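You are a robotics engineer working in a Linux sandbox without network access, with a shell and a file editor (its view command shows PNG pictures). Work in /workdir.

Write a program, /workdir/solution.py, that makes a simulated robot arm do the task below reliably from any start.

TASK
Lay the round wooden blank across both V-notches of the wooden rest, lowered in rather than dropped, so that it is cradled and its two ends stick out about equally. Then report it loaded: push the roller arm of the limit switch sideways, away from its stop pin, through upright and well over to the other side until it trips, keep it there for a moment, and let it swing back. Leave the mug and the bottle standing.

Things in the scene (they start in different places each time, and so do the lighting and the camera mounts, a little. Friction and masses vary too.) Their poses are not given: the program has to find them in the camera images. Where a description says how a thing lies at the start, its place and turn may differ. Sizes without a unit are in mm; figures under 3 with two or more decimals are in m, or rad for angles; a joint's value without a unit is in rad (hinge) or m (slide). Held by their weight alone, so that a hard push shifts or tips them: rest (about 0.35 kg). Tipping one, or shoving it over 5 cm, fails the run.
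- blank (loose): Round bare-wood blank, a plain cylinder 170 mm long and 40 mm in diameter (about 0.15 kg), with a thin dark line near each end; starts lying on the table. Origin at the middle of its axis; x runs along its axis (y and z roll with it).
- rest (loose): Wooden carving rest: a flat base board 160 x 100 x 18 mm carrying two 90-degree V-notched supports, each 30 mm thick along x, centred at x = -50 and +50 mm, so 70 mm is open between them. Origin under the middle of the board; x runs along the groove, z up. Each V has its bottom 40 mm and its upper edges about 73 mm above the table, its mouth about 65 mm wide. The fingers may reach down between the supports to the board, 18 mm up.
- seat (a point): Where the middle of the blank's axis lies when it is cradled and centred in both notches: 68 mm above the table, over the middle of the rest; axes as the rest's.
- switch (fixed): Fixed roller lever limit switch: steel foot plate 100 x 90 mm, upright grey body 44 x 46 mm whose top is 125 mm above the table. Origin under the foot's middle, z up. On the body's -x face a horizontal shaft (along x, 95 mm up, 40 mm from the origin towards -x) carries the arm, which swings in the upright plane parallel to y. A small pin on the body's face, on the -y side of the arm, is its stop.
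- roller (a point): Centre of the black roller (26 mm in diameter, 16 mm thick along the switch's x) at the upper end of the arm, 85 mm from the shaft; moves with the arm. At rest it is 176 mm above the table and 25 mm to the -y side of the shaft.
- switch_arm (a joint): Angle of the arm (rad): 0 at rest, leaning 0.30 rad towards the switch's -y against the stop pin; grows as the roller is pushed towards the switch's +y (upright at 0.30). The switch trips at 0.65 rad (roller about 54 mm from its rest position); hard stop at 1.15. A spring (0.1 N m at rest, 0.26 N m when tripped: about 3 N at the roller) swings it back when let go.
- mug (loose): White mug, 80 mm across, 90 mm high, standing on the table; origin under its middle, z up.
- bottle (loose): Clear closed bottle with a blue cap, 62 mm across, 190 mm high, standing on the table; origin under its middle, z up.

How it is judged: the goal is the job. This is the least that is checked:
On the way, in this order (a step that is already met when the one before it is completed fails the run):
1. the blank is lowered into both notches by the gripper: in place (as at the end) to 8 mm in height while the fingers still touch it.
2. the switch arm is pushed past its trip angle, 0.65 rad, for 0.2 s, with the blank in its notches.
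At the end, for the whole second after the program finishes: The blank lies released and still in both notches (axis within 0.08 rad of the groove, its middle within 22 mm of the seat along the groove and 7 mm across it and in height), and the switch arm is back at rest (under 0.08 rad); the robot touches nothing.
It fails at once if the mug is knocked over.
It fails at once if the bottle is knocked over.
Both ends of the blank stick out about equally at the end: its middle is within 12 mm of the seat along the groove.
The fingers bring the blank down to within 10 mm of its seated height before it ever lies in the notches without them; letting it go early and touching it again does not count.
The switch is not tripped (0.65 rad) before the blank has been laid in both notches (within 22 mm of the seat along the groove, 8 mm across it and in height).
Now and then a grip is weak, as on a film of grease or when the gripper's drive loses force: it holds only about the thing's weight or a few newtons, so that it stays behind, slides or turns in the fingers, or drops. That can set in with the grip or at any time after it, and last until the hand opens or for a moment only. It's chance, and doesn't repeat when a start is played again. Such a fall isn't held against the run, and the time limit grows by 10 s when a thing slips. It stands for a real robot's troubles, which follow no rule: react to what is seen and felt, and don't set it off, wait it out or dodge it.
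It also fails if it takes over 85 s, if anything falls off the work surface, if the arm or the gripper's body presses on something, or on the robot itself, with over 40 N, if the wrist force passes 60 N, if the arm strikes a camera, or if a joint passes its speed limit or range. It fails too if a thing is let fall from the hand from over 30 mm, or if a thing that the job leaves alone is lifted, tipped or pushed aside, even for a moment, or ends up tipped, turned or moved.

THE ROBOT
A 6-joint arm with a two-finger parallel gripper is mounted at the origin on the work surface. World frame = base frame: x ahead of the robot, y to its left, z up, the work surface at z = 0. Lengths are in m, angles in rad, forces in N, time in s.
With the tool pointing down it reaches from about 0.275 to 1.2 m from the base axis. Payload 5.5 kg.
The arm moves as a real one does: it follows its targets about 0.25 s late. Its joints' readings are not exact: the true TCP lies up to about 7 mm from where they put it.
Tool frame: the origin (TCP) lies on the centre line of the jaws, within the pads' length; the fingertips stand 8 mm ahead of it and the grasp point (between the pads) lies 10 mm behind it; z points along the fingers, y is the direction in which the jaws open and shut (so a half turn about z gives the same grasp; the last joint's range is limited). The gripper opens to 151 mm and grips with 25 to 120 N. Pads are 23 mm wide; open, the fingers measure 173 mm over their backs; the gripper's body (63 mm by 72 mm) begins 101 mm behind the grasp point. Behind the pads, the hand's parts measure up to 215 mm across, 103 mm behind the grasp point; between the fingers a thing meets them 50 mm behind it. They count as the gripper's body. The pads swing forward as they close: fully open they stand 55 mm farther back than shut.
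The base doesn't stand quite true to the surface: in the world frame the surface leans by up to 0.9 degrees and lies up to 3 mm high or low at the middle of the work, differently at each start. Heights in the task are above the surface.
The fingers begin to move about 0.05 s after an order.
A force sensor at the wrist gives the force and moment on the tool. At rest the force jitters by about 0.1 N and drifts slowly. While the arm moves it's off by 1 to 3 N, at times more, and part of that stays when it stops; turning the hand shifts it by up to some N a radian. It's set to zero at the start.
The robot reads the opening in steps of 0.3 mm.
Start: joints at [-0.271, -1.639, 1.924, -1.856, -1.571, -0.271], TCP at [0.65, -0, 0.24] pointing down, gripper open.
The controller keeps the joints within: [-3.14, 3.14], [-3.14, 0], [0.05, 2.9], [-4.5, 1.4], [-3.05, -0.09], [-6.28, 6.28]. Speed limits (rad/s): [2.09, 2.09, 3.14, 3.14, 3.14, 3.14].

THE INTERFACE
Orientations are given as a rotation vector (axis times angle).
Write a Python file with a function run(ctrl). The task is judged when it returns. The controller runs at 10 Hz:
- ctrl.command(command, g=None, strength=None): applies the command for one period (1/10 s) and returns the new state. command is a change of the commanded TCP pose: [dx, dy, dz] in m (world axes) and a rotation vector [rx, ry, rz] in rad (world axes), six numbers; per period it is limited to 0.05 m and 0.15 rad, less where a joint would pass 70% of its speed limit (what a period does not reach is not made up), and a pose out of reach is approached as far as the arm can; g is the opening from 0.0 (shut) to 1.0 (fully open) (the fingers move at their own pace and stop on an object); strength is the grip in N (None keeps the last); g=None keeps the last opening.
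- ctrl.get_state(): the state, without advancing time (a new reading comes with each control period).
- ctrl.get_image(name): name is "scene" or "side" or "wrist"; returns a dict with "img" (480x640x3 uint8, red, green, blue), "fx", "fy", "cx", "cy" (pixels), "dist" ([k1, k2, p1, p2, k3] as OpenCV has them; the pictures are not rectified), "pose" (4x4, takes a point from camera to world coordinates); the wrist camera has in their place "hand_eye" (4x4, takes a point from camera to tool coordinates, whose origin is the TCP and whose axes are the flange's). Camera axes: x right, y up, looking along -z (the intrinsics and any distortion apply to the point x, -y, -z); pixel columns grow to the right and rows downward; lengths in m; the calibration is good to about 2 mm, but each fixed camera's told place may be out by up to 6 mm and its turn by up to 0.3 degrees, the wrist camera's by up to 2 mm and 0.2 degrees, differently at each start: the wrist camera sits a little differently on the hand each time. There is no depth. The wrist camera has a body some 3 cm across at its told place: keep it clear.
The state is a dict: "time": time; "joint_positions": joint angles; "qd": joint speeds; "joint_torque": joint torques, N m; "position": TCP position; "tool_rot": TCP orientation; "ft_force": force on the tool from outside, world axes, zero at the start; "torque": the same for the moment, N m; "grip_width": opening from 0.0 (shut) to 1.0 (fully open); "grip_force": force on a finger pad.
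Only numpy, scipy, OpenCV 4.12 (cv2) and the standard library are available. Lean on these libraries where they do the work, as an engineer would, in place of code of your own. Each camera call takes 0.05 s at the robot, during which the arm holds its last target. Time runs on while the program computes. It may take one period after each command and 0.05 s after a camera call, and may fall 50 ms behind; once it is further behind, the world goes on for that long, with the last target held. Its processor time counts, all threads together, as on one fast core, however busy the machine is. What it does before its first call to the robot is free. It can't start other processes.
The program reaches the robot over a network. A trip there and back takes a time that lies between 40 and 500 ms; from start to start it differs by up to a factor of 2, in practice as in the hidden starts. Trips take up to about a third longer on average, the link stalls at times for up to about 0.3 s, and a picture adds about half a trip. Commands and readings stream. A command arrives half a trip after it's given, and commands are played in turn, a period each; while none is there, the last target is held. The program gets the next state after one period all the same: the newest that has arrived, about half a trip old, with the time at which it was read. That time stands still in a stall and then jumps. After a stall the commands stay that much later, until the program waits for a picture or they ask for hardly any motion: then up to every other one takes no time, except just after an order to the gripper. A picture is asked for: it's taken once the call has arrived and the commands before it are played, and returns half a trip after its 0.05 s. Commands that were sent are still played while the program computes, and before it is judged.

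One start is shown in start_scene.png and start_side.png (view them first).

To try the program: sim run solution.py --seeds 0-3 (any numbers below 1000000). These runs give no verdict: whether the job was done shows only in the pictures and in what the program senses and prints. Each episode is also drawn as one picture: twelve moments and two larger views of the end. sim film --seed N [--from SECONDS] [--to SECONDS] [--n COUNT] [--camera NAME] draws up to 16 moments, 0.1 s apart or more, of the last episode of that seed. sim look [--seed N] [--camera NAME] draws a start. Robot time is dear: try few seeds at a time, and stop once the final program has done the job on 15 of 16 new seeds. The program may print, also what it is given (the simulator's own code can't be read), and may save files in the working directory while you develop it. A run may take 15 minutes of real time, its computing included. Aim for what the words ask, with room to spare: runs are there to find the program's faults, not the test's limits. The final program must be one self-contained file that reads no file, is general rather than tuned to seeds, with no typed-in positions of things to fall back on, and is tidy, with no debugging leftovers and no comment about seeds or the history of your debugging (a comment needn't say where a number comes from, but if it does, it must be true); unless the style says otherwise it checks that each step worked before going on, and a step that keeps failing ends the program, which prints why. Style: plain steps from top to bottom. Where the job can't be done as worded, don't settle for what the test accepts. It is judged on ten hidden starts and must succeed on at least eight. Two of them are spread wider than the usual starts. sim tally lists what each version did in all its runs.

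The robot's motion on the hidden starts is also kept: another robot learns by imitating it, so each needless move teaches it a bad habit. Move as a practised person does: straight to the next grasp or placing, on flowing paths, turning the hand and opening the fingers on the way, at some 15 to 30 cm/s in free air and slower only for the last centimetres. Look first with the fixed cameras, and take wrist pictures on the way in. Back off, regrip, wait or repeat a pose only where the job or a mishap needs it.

View /workdir/start_scene.png

View /workdir/start_side.png

```bash
cd /workdir; ls -la; sim --help; nproc; python3 -c "import cv2,scipy,sys;print(cv2.__version__,scipy.__version__,sys.version)"; python3 -c "import matplotlib"
```

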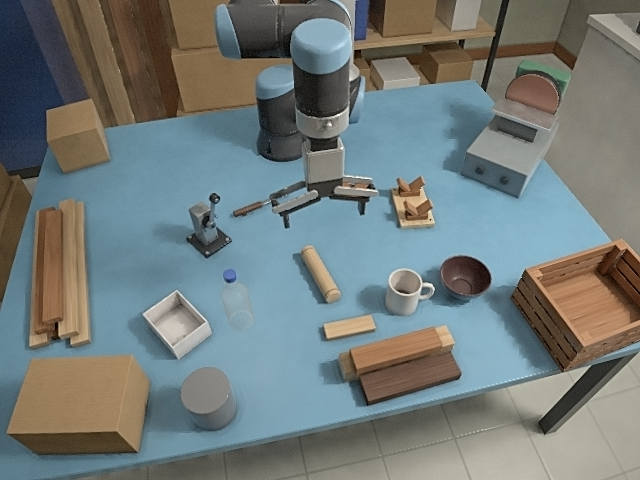

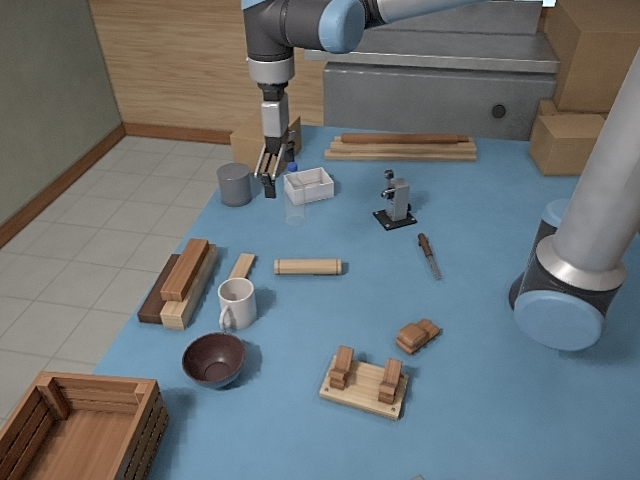

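```text
total 848
drwxr-xr-x  3 agent agent   4096 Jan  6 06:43 .
drwxr-xr-x 23 root  root    4096 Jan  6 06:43 ..
drwxr-xr-x  2 agent agent   4096 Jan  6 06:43 pics
-rw-r--r--  1 agent agent 442600 Jan  1  1970 start_scene.png
-rw-r--r--  1 agent agent 409357 Jan  1  1970 start_side.png
usage: sim [-h] {run,look,film,tally} ...

positional arguments:
  {run,look,film,tally}

options:
  -h, --help            show this help message and exit
4
4.12.0 1.16.1 3.13.15 (main, Aug  5 2026, 12:25:43) [GCC 15.3.0]
Traceback (most recent call last):
  File "<string>", line 1, in <module>
    import matplotlib
ModuleNotFoundError: No module named 'matplotlib'
```

```bash
cd /workdir; for c in run look film tally; do sim $c --help; done; ls pics; time sim look --seed 1; ls pics
```

```text
usage: sim run [-h] [--seeds SEEDS] [--film] program

positional arguments:
  program

options:
  -h, --help     show this help message and exit
  --seeds SEEDS
  --film
usage: sim look [-h] [--seed SEED] [--camera CAMERA]

options:
  -h, --help       show this help message and exit
  --seed SEED
  --camera CAMERA
usage: sim film [-h] [--seed SEED] [--from START] [--to STOP] [--n N]
                [--camera CAMERA]

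options:
  -h, --help       show this help message and exit
  --seed SEED
  --from START
  --to STOP
  --n N
  --camera CAMERA
usage: sim tally [-h] [program]

positional arguments:
  program

options:
  -h, --help  show this help message and exit
picture: /workdir/pics/look_1.png
look_1.png

real	0m1.997s
user	0m0.018s
sys	0m0.011s
```

```bash
cd /workdir; for s in 2 3 4 5 6 7 8 9; do sim look --seed $s; done; python3 -c "
import cv2;print(cv2.imread('pics/look_1.png').shape)"
```

View /workdir/pics/look_1.png

```text
picture: /workdir/pics/look_2.png
picture: /workdir/pics/look_3.png
picture: /workdir/pics/look_4.png
picture: /workdir/pics/look_5.png
picture: /workdir/pics/look_6.png
picture: /workdir/pics/look_7.png
picture: /workdir/pics/look_8.png
picture: /workdir/pics/look_9.png
(480, 640, 3)
```

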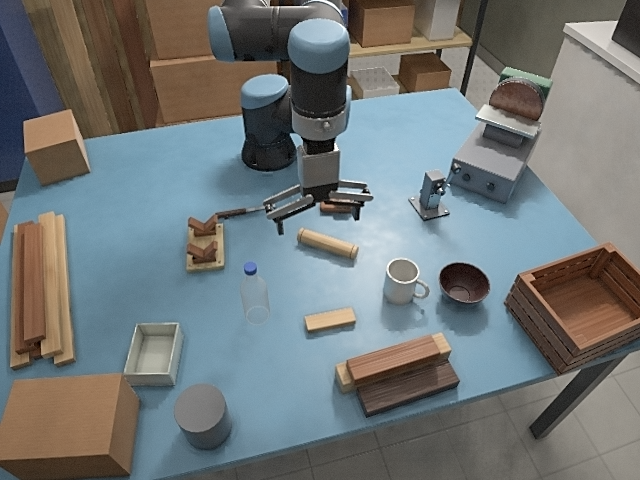

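```bash
cd /workdir; mkdir -p data; cat > probe.py <<'E'
import pickle,time,os,numpy as np
def run(ctrl):
    d={'s':ctrl.get_state()}
    for n in ('scene','side','wrist'):
        d[n]=ctrl.get_image(n)
        print(n,ctrl.get_state()['time'])
    k=len(os.listdir('/workdir/data'))
    pickle.dump(d,open('/workdir/data/p_%d.pkl'%time.time_ns(),'wb'))
    np.set_printoptions(precision=4,suppress=True)
    print(d['s'])
    for n in ('scene','side','wrist'): print({a:b for a,b in d[n].items() if a!='img'})
E
time sim run probe.py --seeds 0-1; ls data
python3 -c "
import cv2,numpy as np
im=[cv2.imread(f'pics/look_{i}.png') for i in range(2,10)]
cv2.imwrite('m.png',np.vstack([np.hstack(im[i:i+3]) for i in (0,3)]))"
```

View /workdir/m.png

```text
seed 0: ran (2.25 s)
  peaks (forces smoothed over 0.04 s; joint_speed as a share of its limit): {'wrist_N': 0.03, 'joint_speed': 0.0}
  printed:
    scene 0.2167
    side 0.5583
    wrist 0.8583
    {'time': 0.0, 'joint_positions': array([-0.271 , -1.6387,  1.9242, -1.8563, -1.5708, -0.271 ]), 'qd': array([ 0.0004, -0.0005, -0.0013, -0.0002, -0.0016,  0.0002]), 'joint_torque': array([ -0.3958, -40.4282, -47.1016,  -4.54  ,  -0.0306,   0.0098]), 'position': array([ 0.65, -0.  ,  0.24]), 'tool_rot': array([-3.1416, -0.    ,  0.    ]), 'ft_force': array([0., 0., 0.]), 'torque': array([-0.    , -0.0005,  0.0003]), 'grip_force': 0.0, 'grip_width': 0.9990716180371354}
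    {'fx': 463.1156077988812, 'fy': 463.1156077988812, 'cx': 316.28096481635174, 'cy': 239.16358169651735, 'dist': array([-0.0895,  0.    ,  0.    ,  0.    ,  0.    ]), 'pose': array([[ 0.2219, -0.7274,  0.6493,  1.2963],
           [ 0.975 ,  0.1567, -0.1576, -0.1666],
           [ 0.0129,  0.668 ,  0.744 ,  0.9952],
           [ 0.    ,  0.    ,  0.    ,  1.    ]])}
    {'fx': 507.43555070791876, 'fy': 507.43555070791876, 'cx': 318.01529505555544, 'cy': 240.55931540050756, 'dist': array([0.0399, 0.    , 0.    , 0.    , 0.    ]), 'pose': array([[-0.9747,  0.1481, -0.1672,  0.3421],
           [-0.2229, -0.5956,  0.7717,  0.9555],
           [ 0.0147,  0.7895,  0.6136,  0.8793],
           [ 0.    ,  0.    ,  0.    ,  1.    ]])}
    {'fx': 514.5117540836092, 'fy': 514.5117540836092, 'cx': 310.9164711121952, 'cy': 239.60531302527312, 'dist': array([-0.0753,  0.    ,  0.    ,  0.    ,  0.    ]), 'hand_eye': array([[-0.0004,  0.9339,  0.3575,  0.0967],
           [ 1.    ,  0.001 , -0.0015, -0.0169],
           [-0.0017,  0.3575, -0.9339, -0.2152],
           [ 0.    ,  0.    ,  0.    ,  1.    ]])}
seed 1: ran (2.13 s)
  peaks (forces smoothed over 0.04 s; joint_speed as a share of its limit): {'wrist_N': 0.03, 'joint_speed': 0.0}
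  printed:
    scene 0.1917
    side 0.475
    wrist 0.7667
    {'time': 0.0, 'joint_positions': array([-0.271 , -1.6387,  1.9242, -1.8563, -1.5708, -0.271 ]), 'qd': array([-0.0003,  0.0002, -0.001 ,  0.0003,  0.0013,  0.0011]), 'joint_torque': array([ -0.211 , -39.6921, -47.2359,  -4.566 ,   0.0353,   0.0231]), 'position': array([ 0.65, -0.  ,  0.24]), 'tool_rot': array([ 3.1416, -0.    ,  0.    ]), 'ft_force': array([0., 0., 0.]), 'torque': array([0.0061, 0.004 , 0.0023]), 'grip_force': 0.0, 'grip_width': 0.9990716180371354}
    {'fx': 463.1156077988812, 'fy': 463.1156077988812, 'cx': 316.28096481635174, 'cy': 239.16358169651735, 'dist': array([-0.0895,  0.    ,  0.    ,  0.    ,  0.    ]), 'pose': array([[ 0.2552, -0.6983,  0.6687,  1.3107],
           [ 0.9669,  0.1818, -0.1791, -0.1789],
           [ 0.0035,  0.6923,  0.7216,  0.9464],
           [ 0.    ,  0.    ,  0.    ,  1.    ]])}
    {'fx': 507.43555070791876, 'fy': 507.43555070791876, 'cx': 318.01529505555544, 'cy': 240.55931540050756, 'dist': array([0.0399, 0.    , 0.    , 0.    , 0.    ]), 'pose': array([[-0.981 ,  0.1153, -0.1558,  0.3524],
           [-0.1938, -0.603 ,  0.7738,  0.9778],
           [-0.0047,  0.7894,  0.6139,  0.8846],
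           [ 0.    ,  0.    ,  0.    ,  1.    ]])}
    {'fx': 514.5117540836092, 'fy': 514.5117540836092, 'cx': 310.9164711121952, 'cy': 239.60531302527312, 'dist': array([-0.0753,  0.    ,  0.    ,  0.    ,  0.    ]), 'hand_eye': array([[-0.0004,  0.9339,  0.3575,  0.0967],
           [ 1.    ,  0.001 , -0.0015, -0.0169],
           [-0.0017,  0.3575, -0.9339, -0.2152],
           [ 0.    ,  0.    ,  0.    ,  1.    ]])}
2 run
p_1799217882244567324.pkl
p_1799217882724872507.pkl

real	0m2.999s
user	0m0.024s
sys	0m0.008s
```

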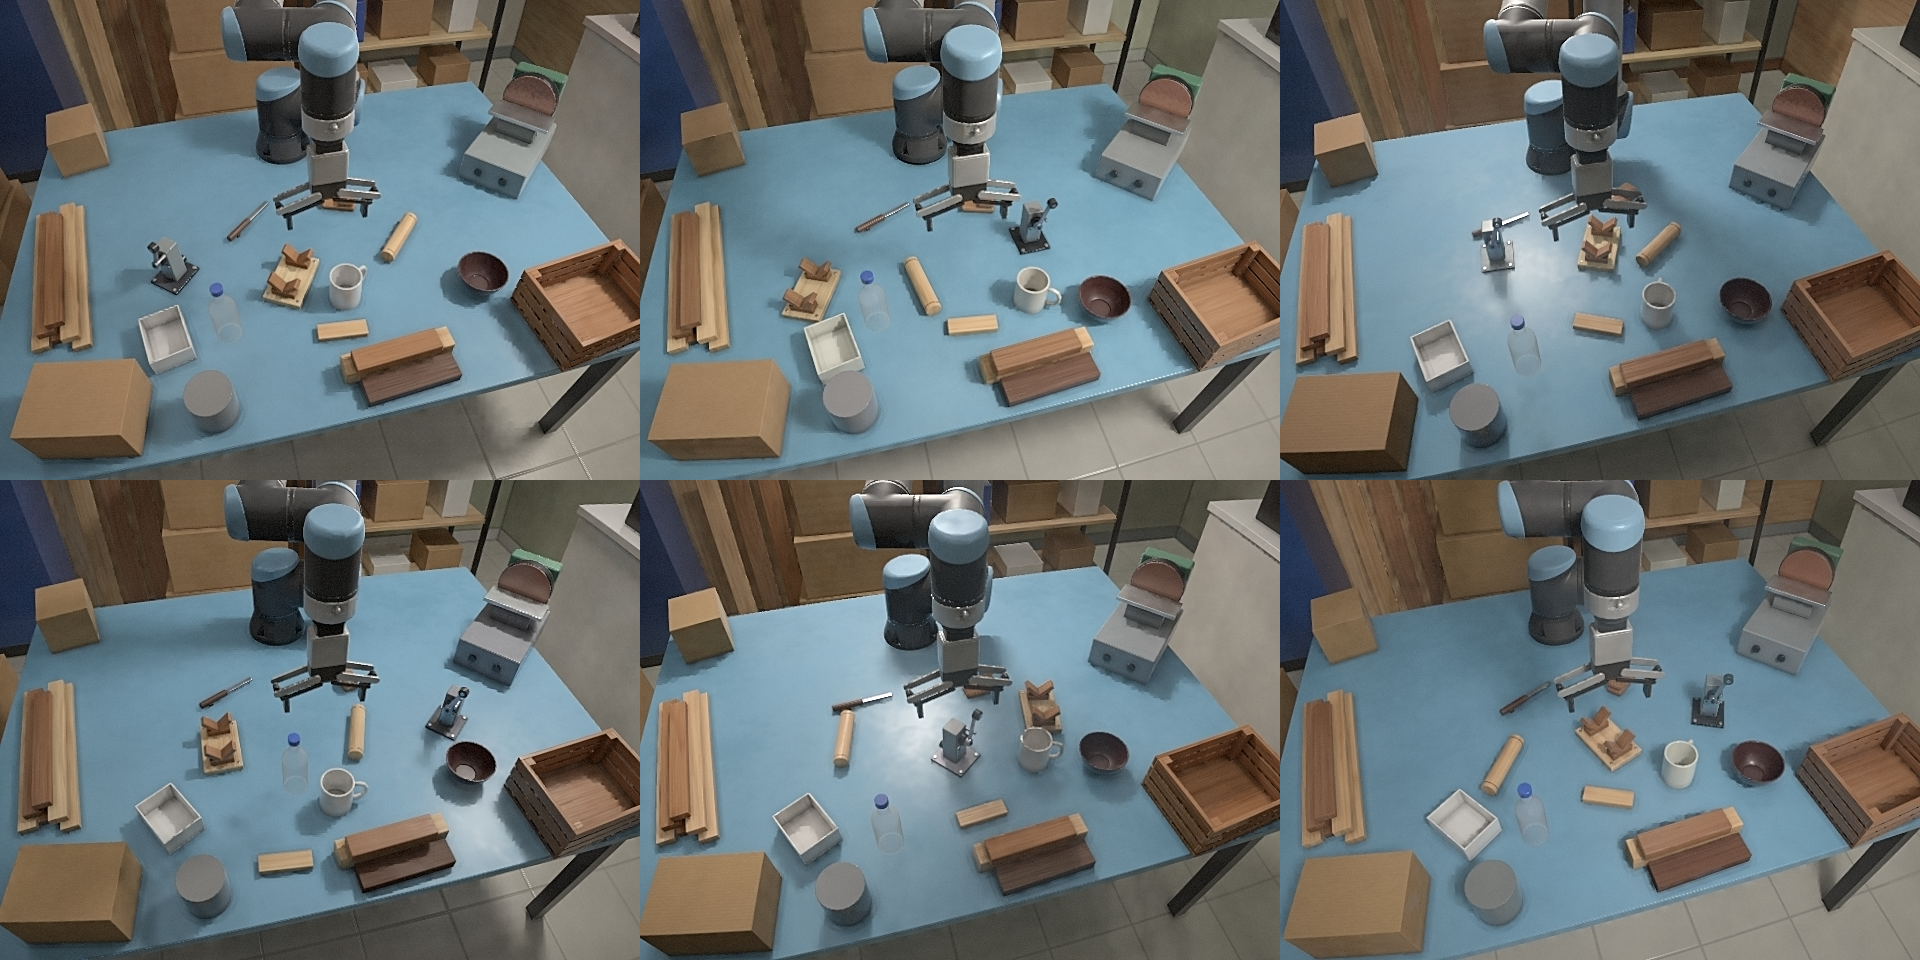

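```bash
cd /workdir; ls -la data/run; cat > probe.py <<'E'
import pickle,time
def run(ctrl):
    d={'s':ctrl.get_state()}
    for n in ('scene','side','wrist'):
        d[n]=ctrl.get_image(n)
    pickle.dump(d,open('/workdir/data/p_%d.pkl'%time.time_ns(),'wb'))
E
i=0; for f in data/p_*; do mv $f data/s$i.pkl; i=$((i+1)); done
for s in $(seq 2 23); do sim run probe.py --seeds $s | head -1; mv data/p_* data/s$s.pkl; done
python3 -c "
import cv2,numpy as np,pickle
D=[pickle.load(open(f'data/s{i}.pkl','rb')) for i in range(24)]
for n in ('side','wrist'):
  im=[d[n]['img'][...,::-1] for d in D]
  cv2.imwrite(f'm_{n}.png',np.vstack([np.hstack(im[i:i+3]) for i in (0,3,6)]))"
```

View /workdir/m_side.png

View /workdir/m_wrist.png

```text
seed 2: ran (2.19 s)
seed 3: ran (2.19 s)
seed 4: ran (2.0 s)
seed 5: ran (2.14 s)
seed 6: ran (1.98 s)
seed 7: ran (2.03 s)
seed 8: ran (2.1 s)
seed 9: ran (2.01 s)
seed 10: ran (2.02 s)
seed 11: ran (1.93 s)
seed 12: ran (2.24 s)
seed 13: ran (1.97 s)
seed 14: ran (2.23 s)
seed 15: ran (1.94 s)
seed 16: ran (1.97 s)
seed 17: ran (2.13 s)
seed 18: ran (2.31 s)
seed 19: ran (2.08 s)
seed 20: ran (2.11 s)
seed 21: ran (2.13 s)
seed 22: ran (2.23 s)
seed 23: ran (2.19 s)
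ls: cannot access 'data/run': No such file or directory
```

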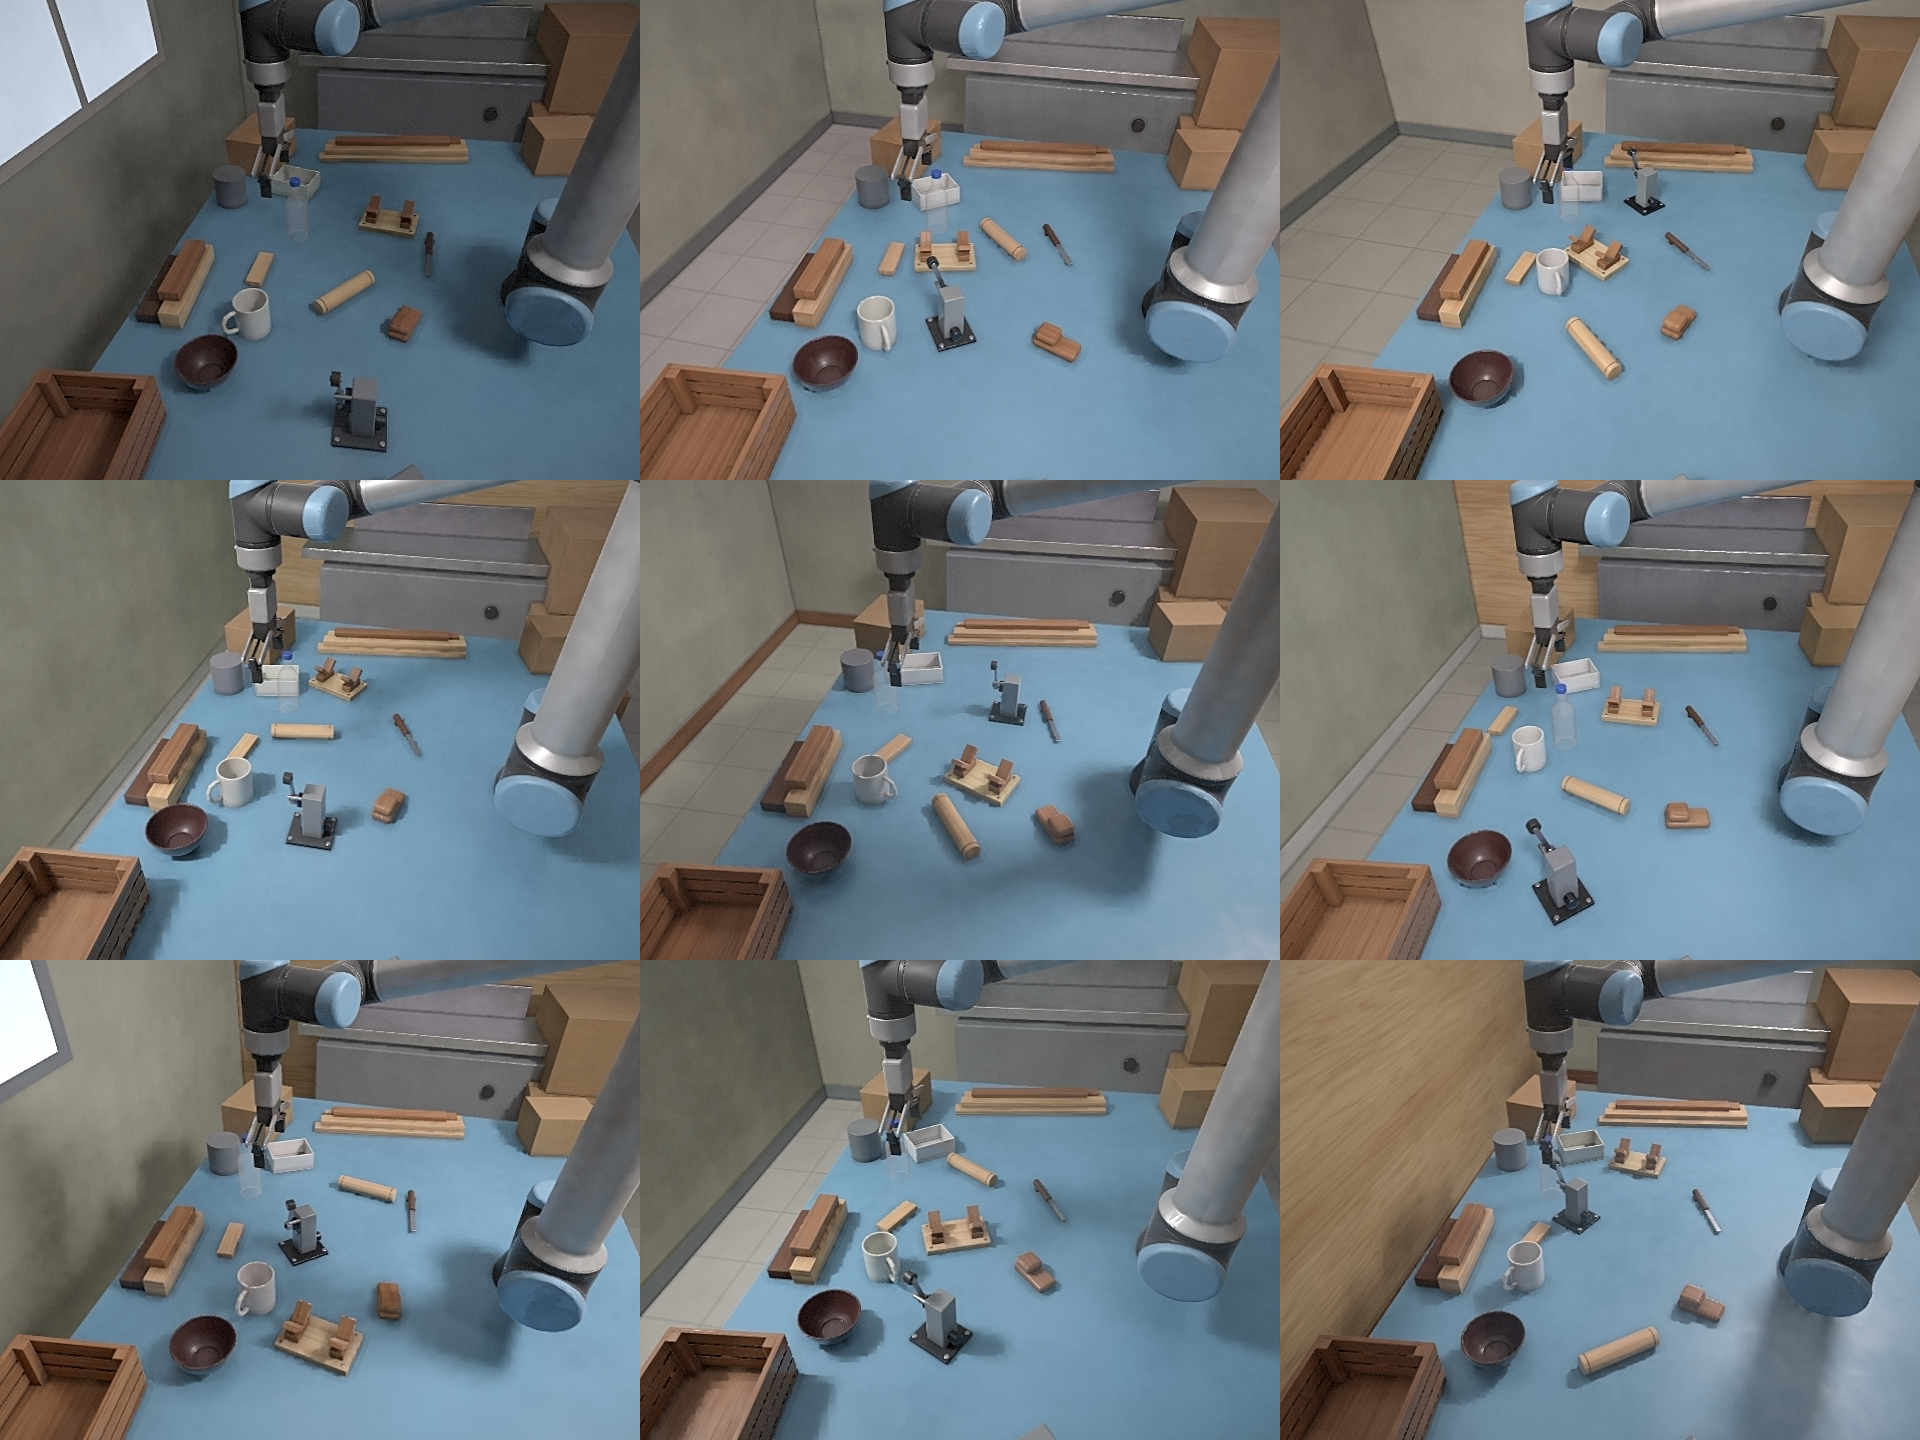

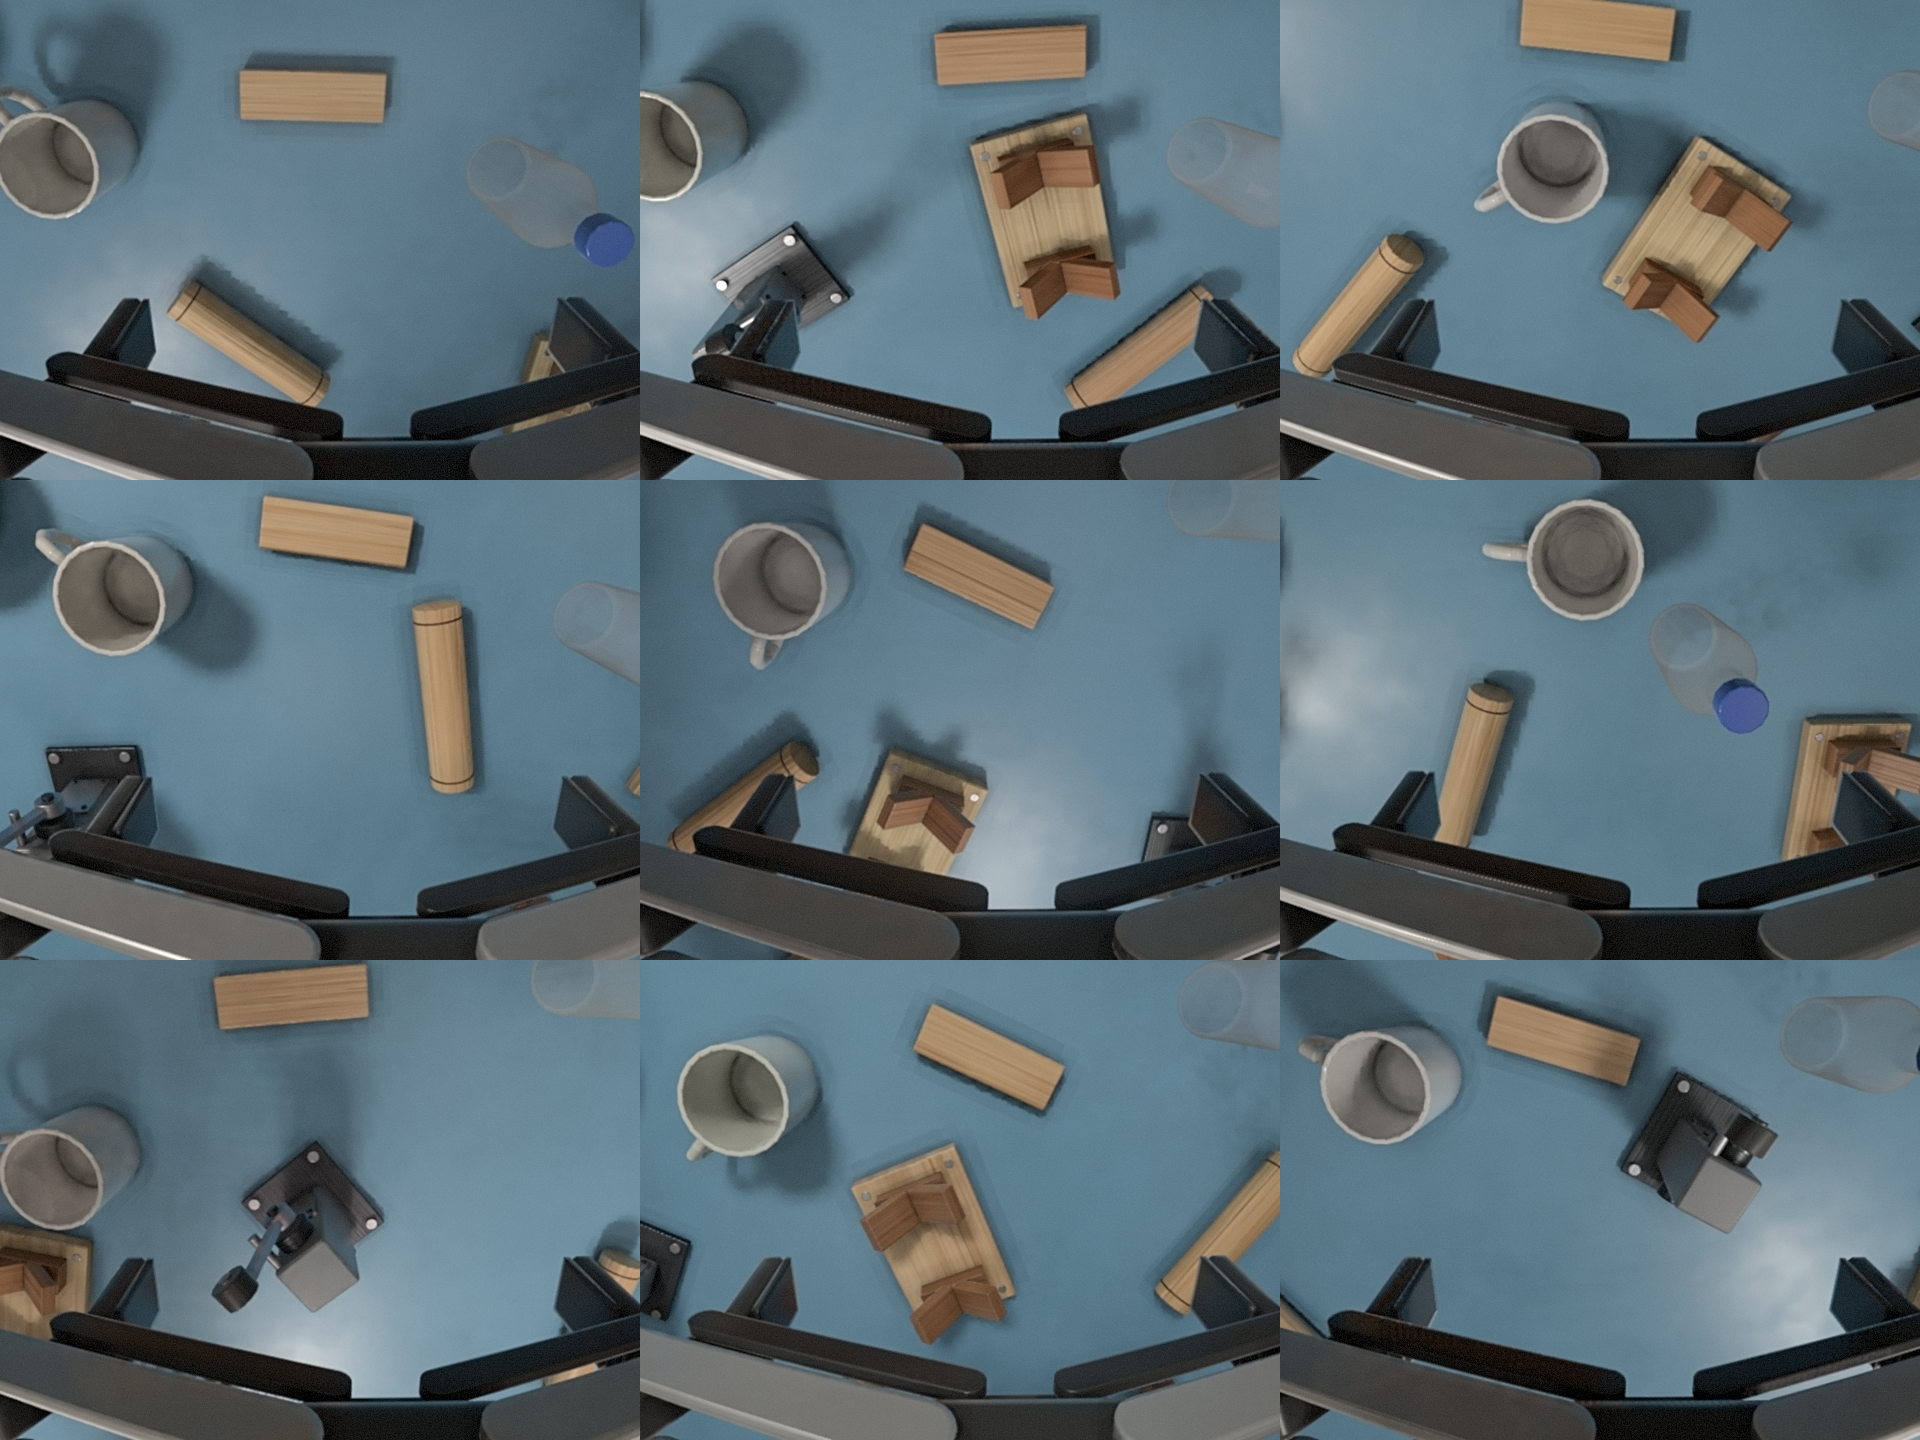

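```bash
cd /workdir; cat > util.py <<'E'
import cv2,numpy as np,pickle
from scipy.spatial.transform import Rotation as R
def load(i): return pickle.load(open(f'data/s{i}.pkl','rb'))
def pose(d,n):
    if n!='wrist': return d[n]['pose']
    T=np.eye(4);T[:3,:3]=R.from_rotvec(d['s']['tool_rot']).as_matrix();T[:3,3]=d['s']['position'];return T@d[n]['hand_eye']
def proj(d,n,P):
    T=pose(d,n);c=d[n];q=(P-T[:3,3])@T[:3,:3];x=q[...,0]/-q[...,2];y=q[...,1]/q[...,2];f=1+c['dist'][0]*(x*x+y*y)
    return np.stack([c['fx']*x*f+c['cx'],c['fy']*y*f+c['cy']],-1)
E
python3 -c "
from util import *
X,Y=np.meshgrid(np.arange(0.95,0.25,-.002),np.arange(.55,-.55,-.002),indexing='ij')
P=np.stack([X,Y,0*X+.01],-1)
im=[]
for i in range(24):
  d=load(i);u=proj(d,'scene',P).astype('f4');a=cv2.remap(d['scene']['img'][...,::-1],u[...,0],u[...,1],1)
  for x in np.arange(.3,.95,.1): cv2.putText(a,'%.1f'%x,(0,int((.95-x)/.002)),0,.4,(0,0,255))
  for y in np.arange(-.4,.5,.2): cv2.putText(a,'|%.1f'%y,(int((.55-y)/.002),340),0,.4,(0,0,255))
  cv2.putText(a,str(i),(30,20),0,.7,(255,255,255),2);im.append(a)
cv2.imwrite('m.png',np.vstack([np.hstack(im[i:i+4]) for i in range(0,24,4)]))
def crop(i,n,x,y,w,s): return cv2.resize(load(i)[n]['img'][y:y+w,x:x+w,::-1],(600,600),interpolation=cv2.INTER_CUBIC)
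cv2.imwrite('z.png',np.vstack([np.hstack([crop(6,'wrist',190,160,210,0),crop(8,'wrist',320,90,200,0),crop(0,'side',305,355,110,0)]),np.hstack([crop(5,'side',215,330,120,0),crop(6,'side',265,305,110,0),crop(1,'wrist',290,100,230,0)])]))
"
```

View /workdir/m.png

View /workdir/z.png

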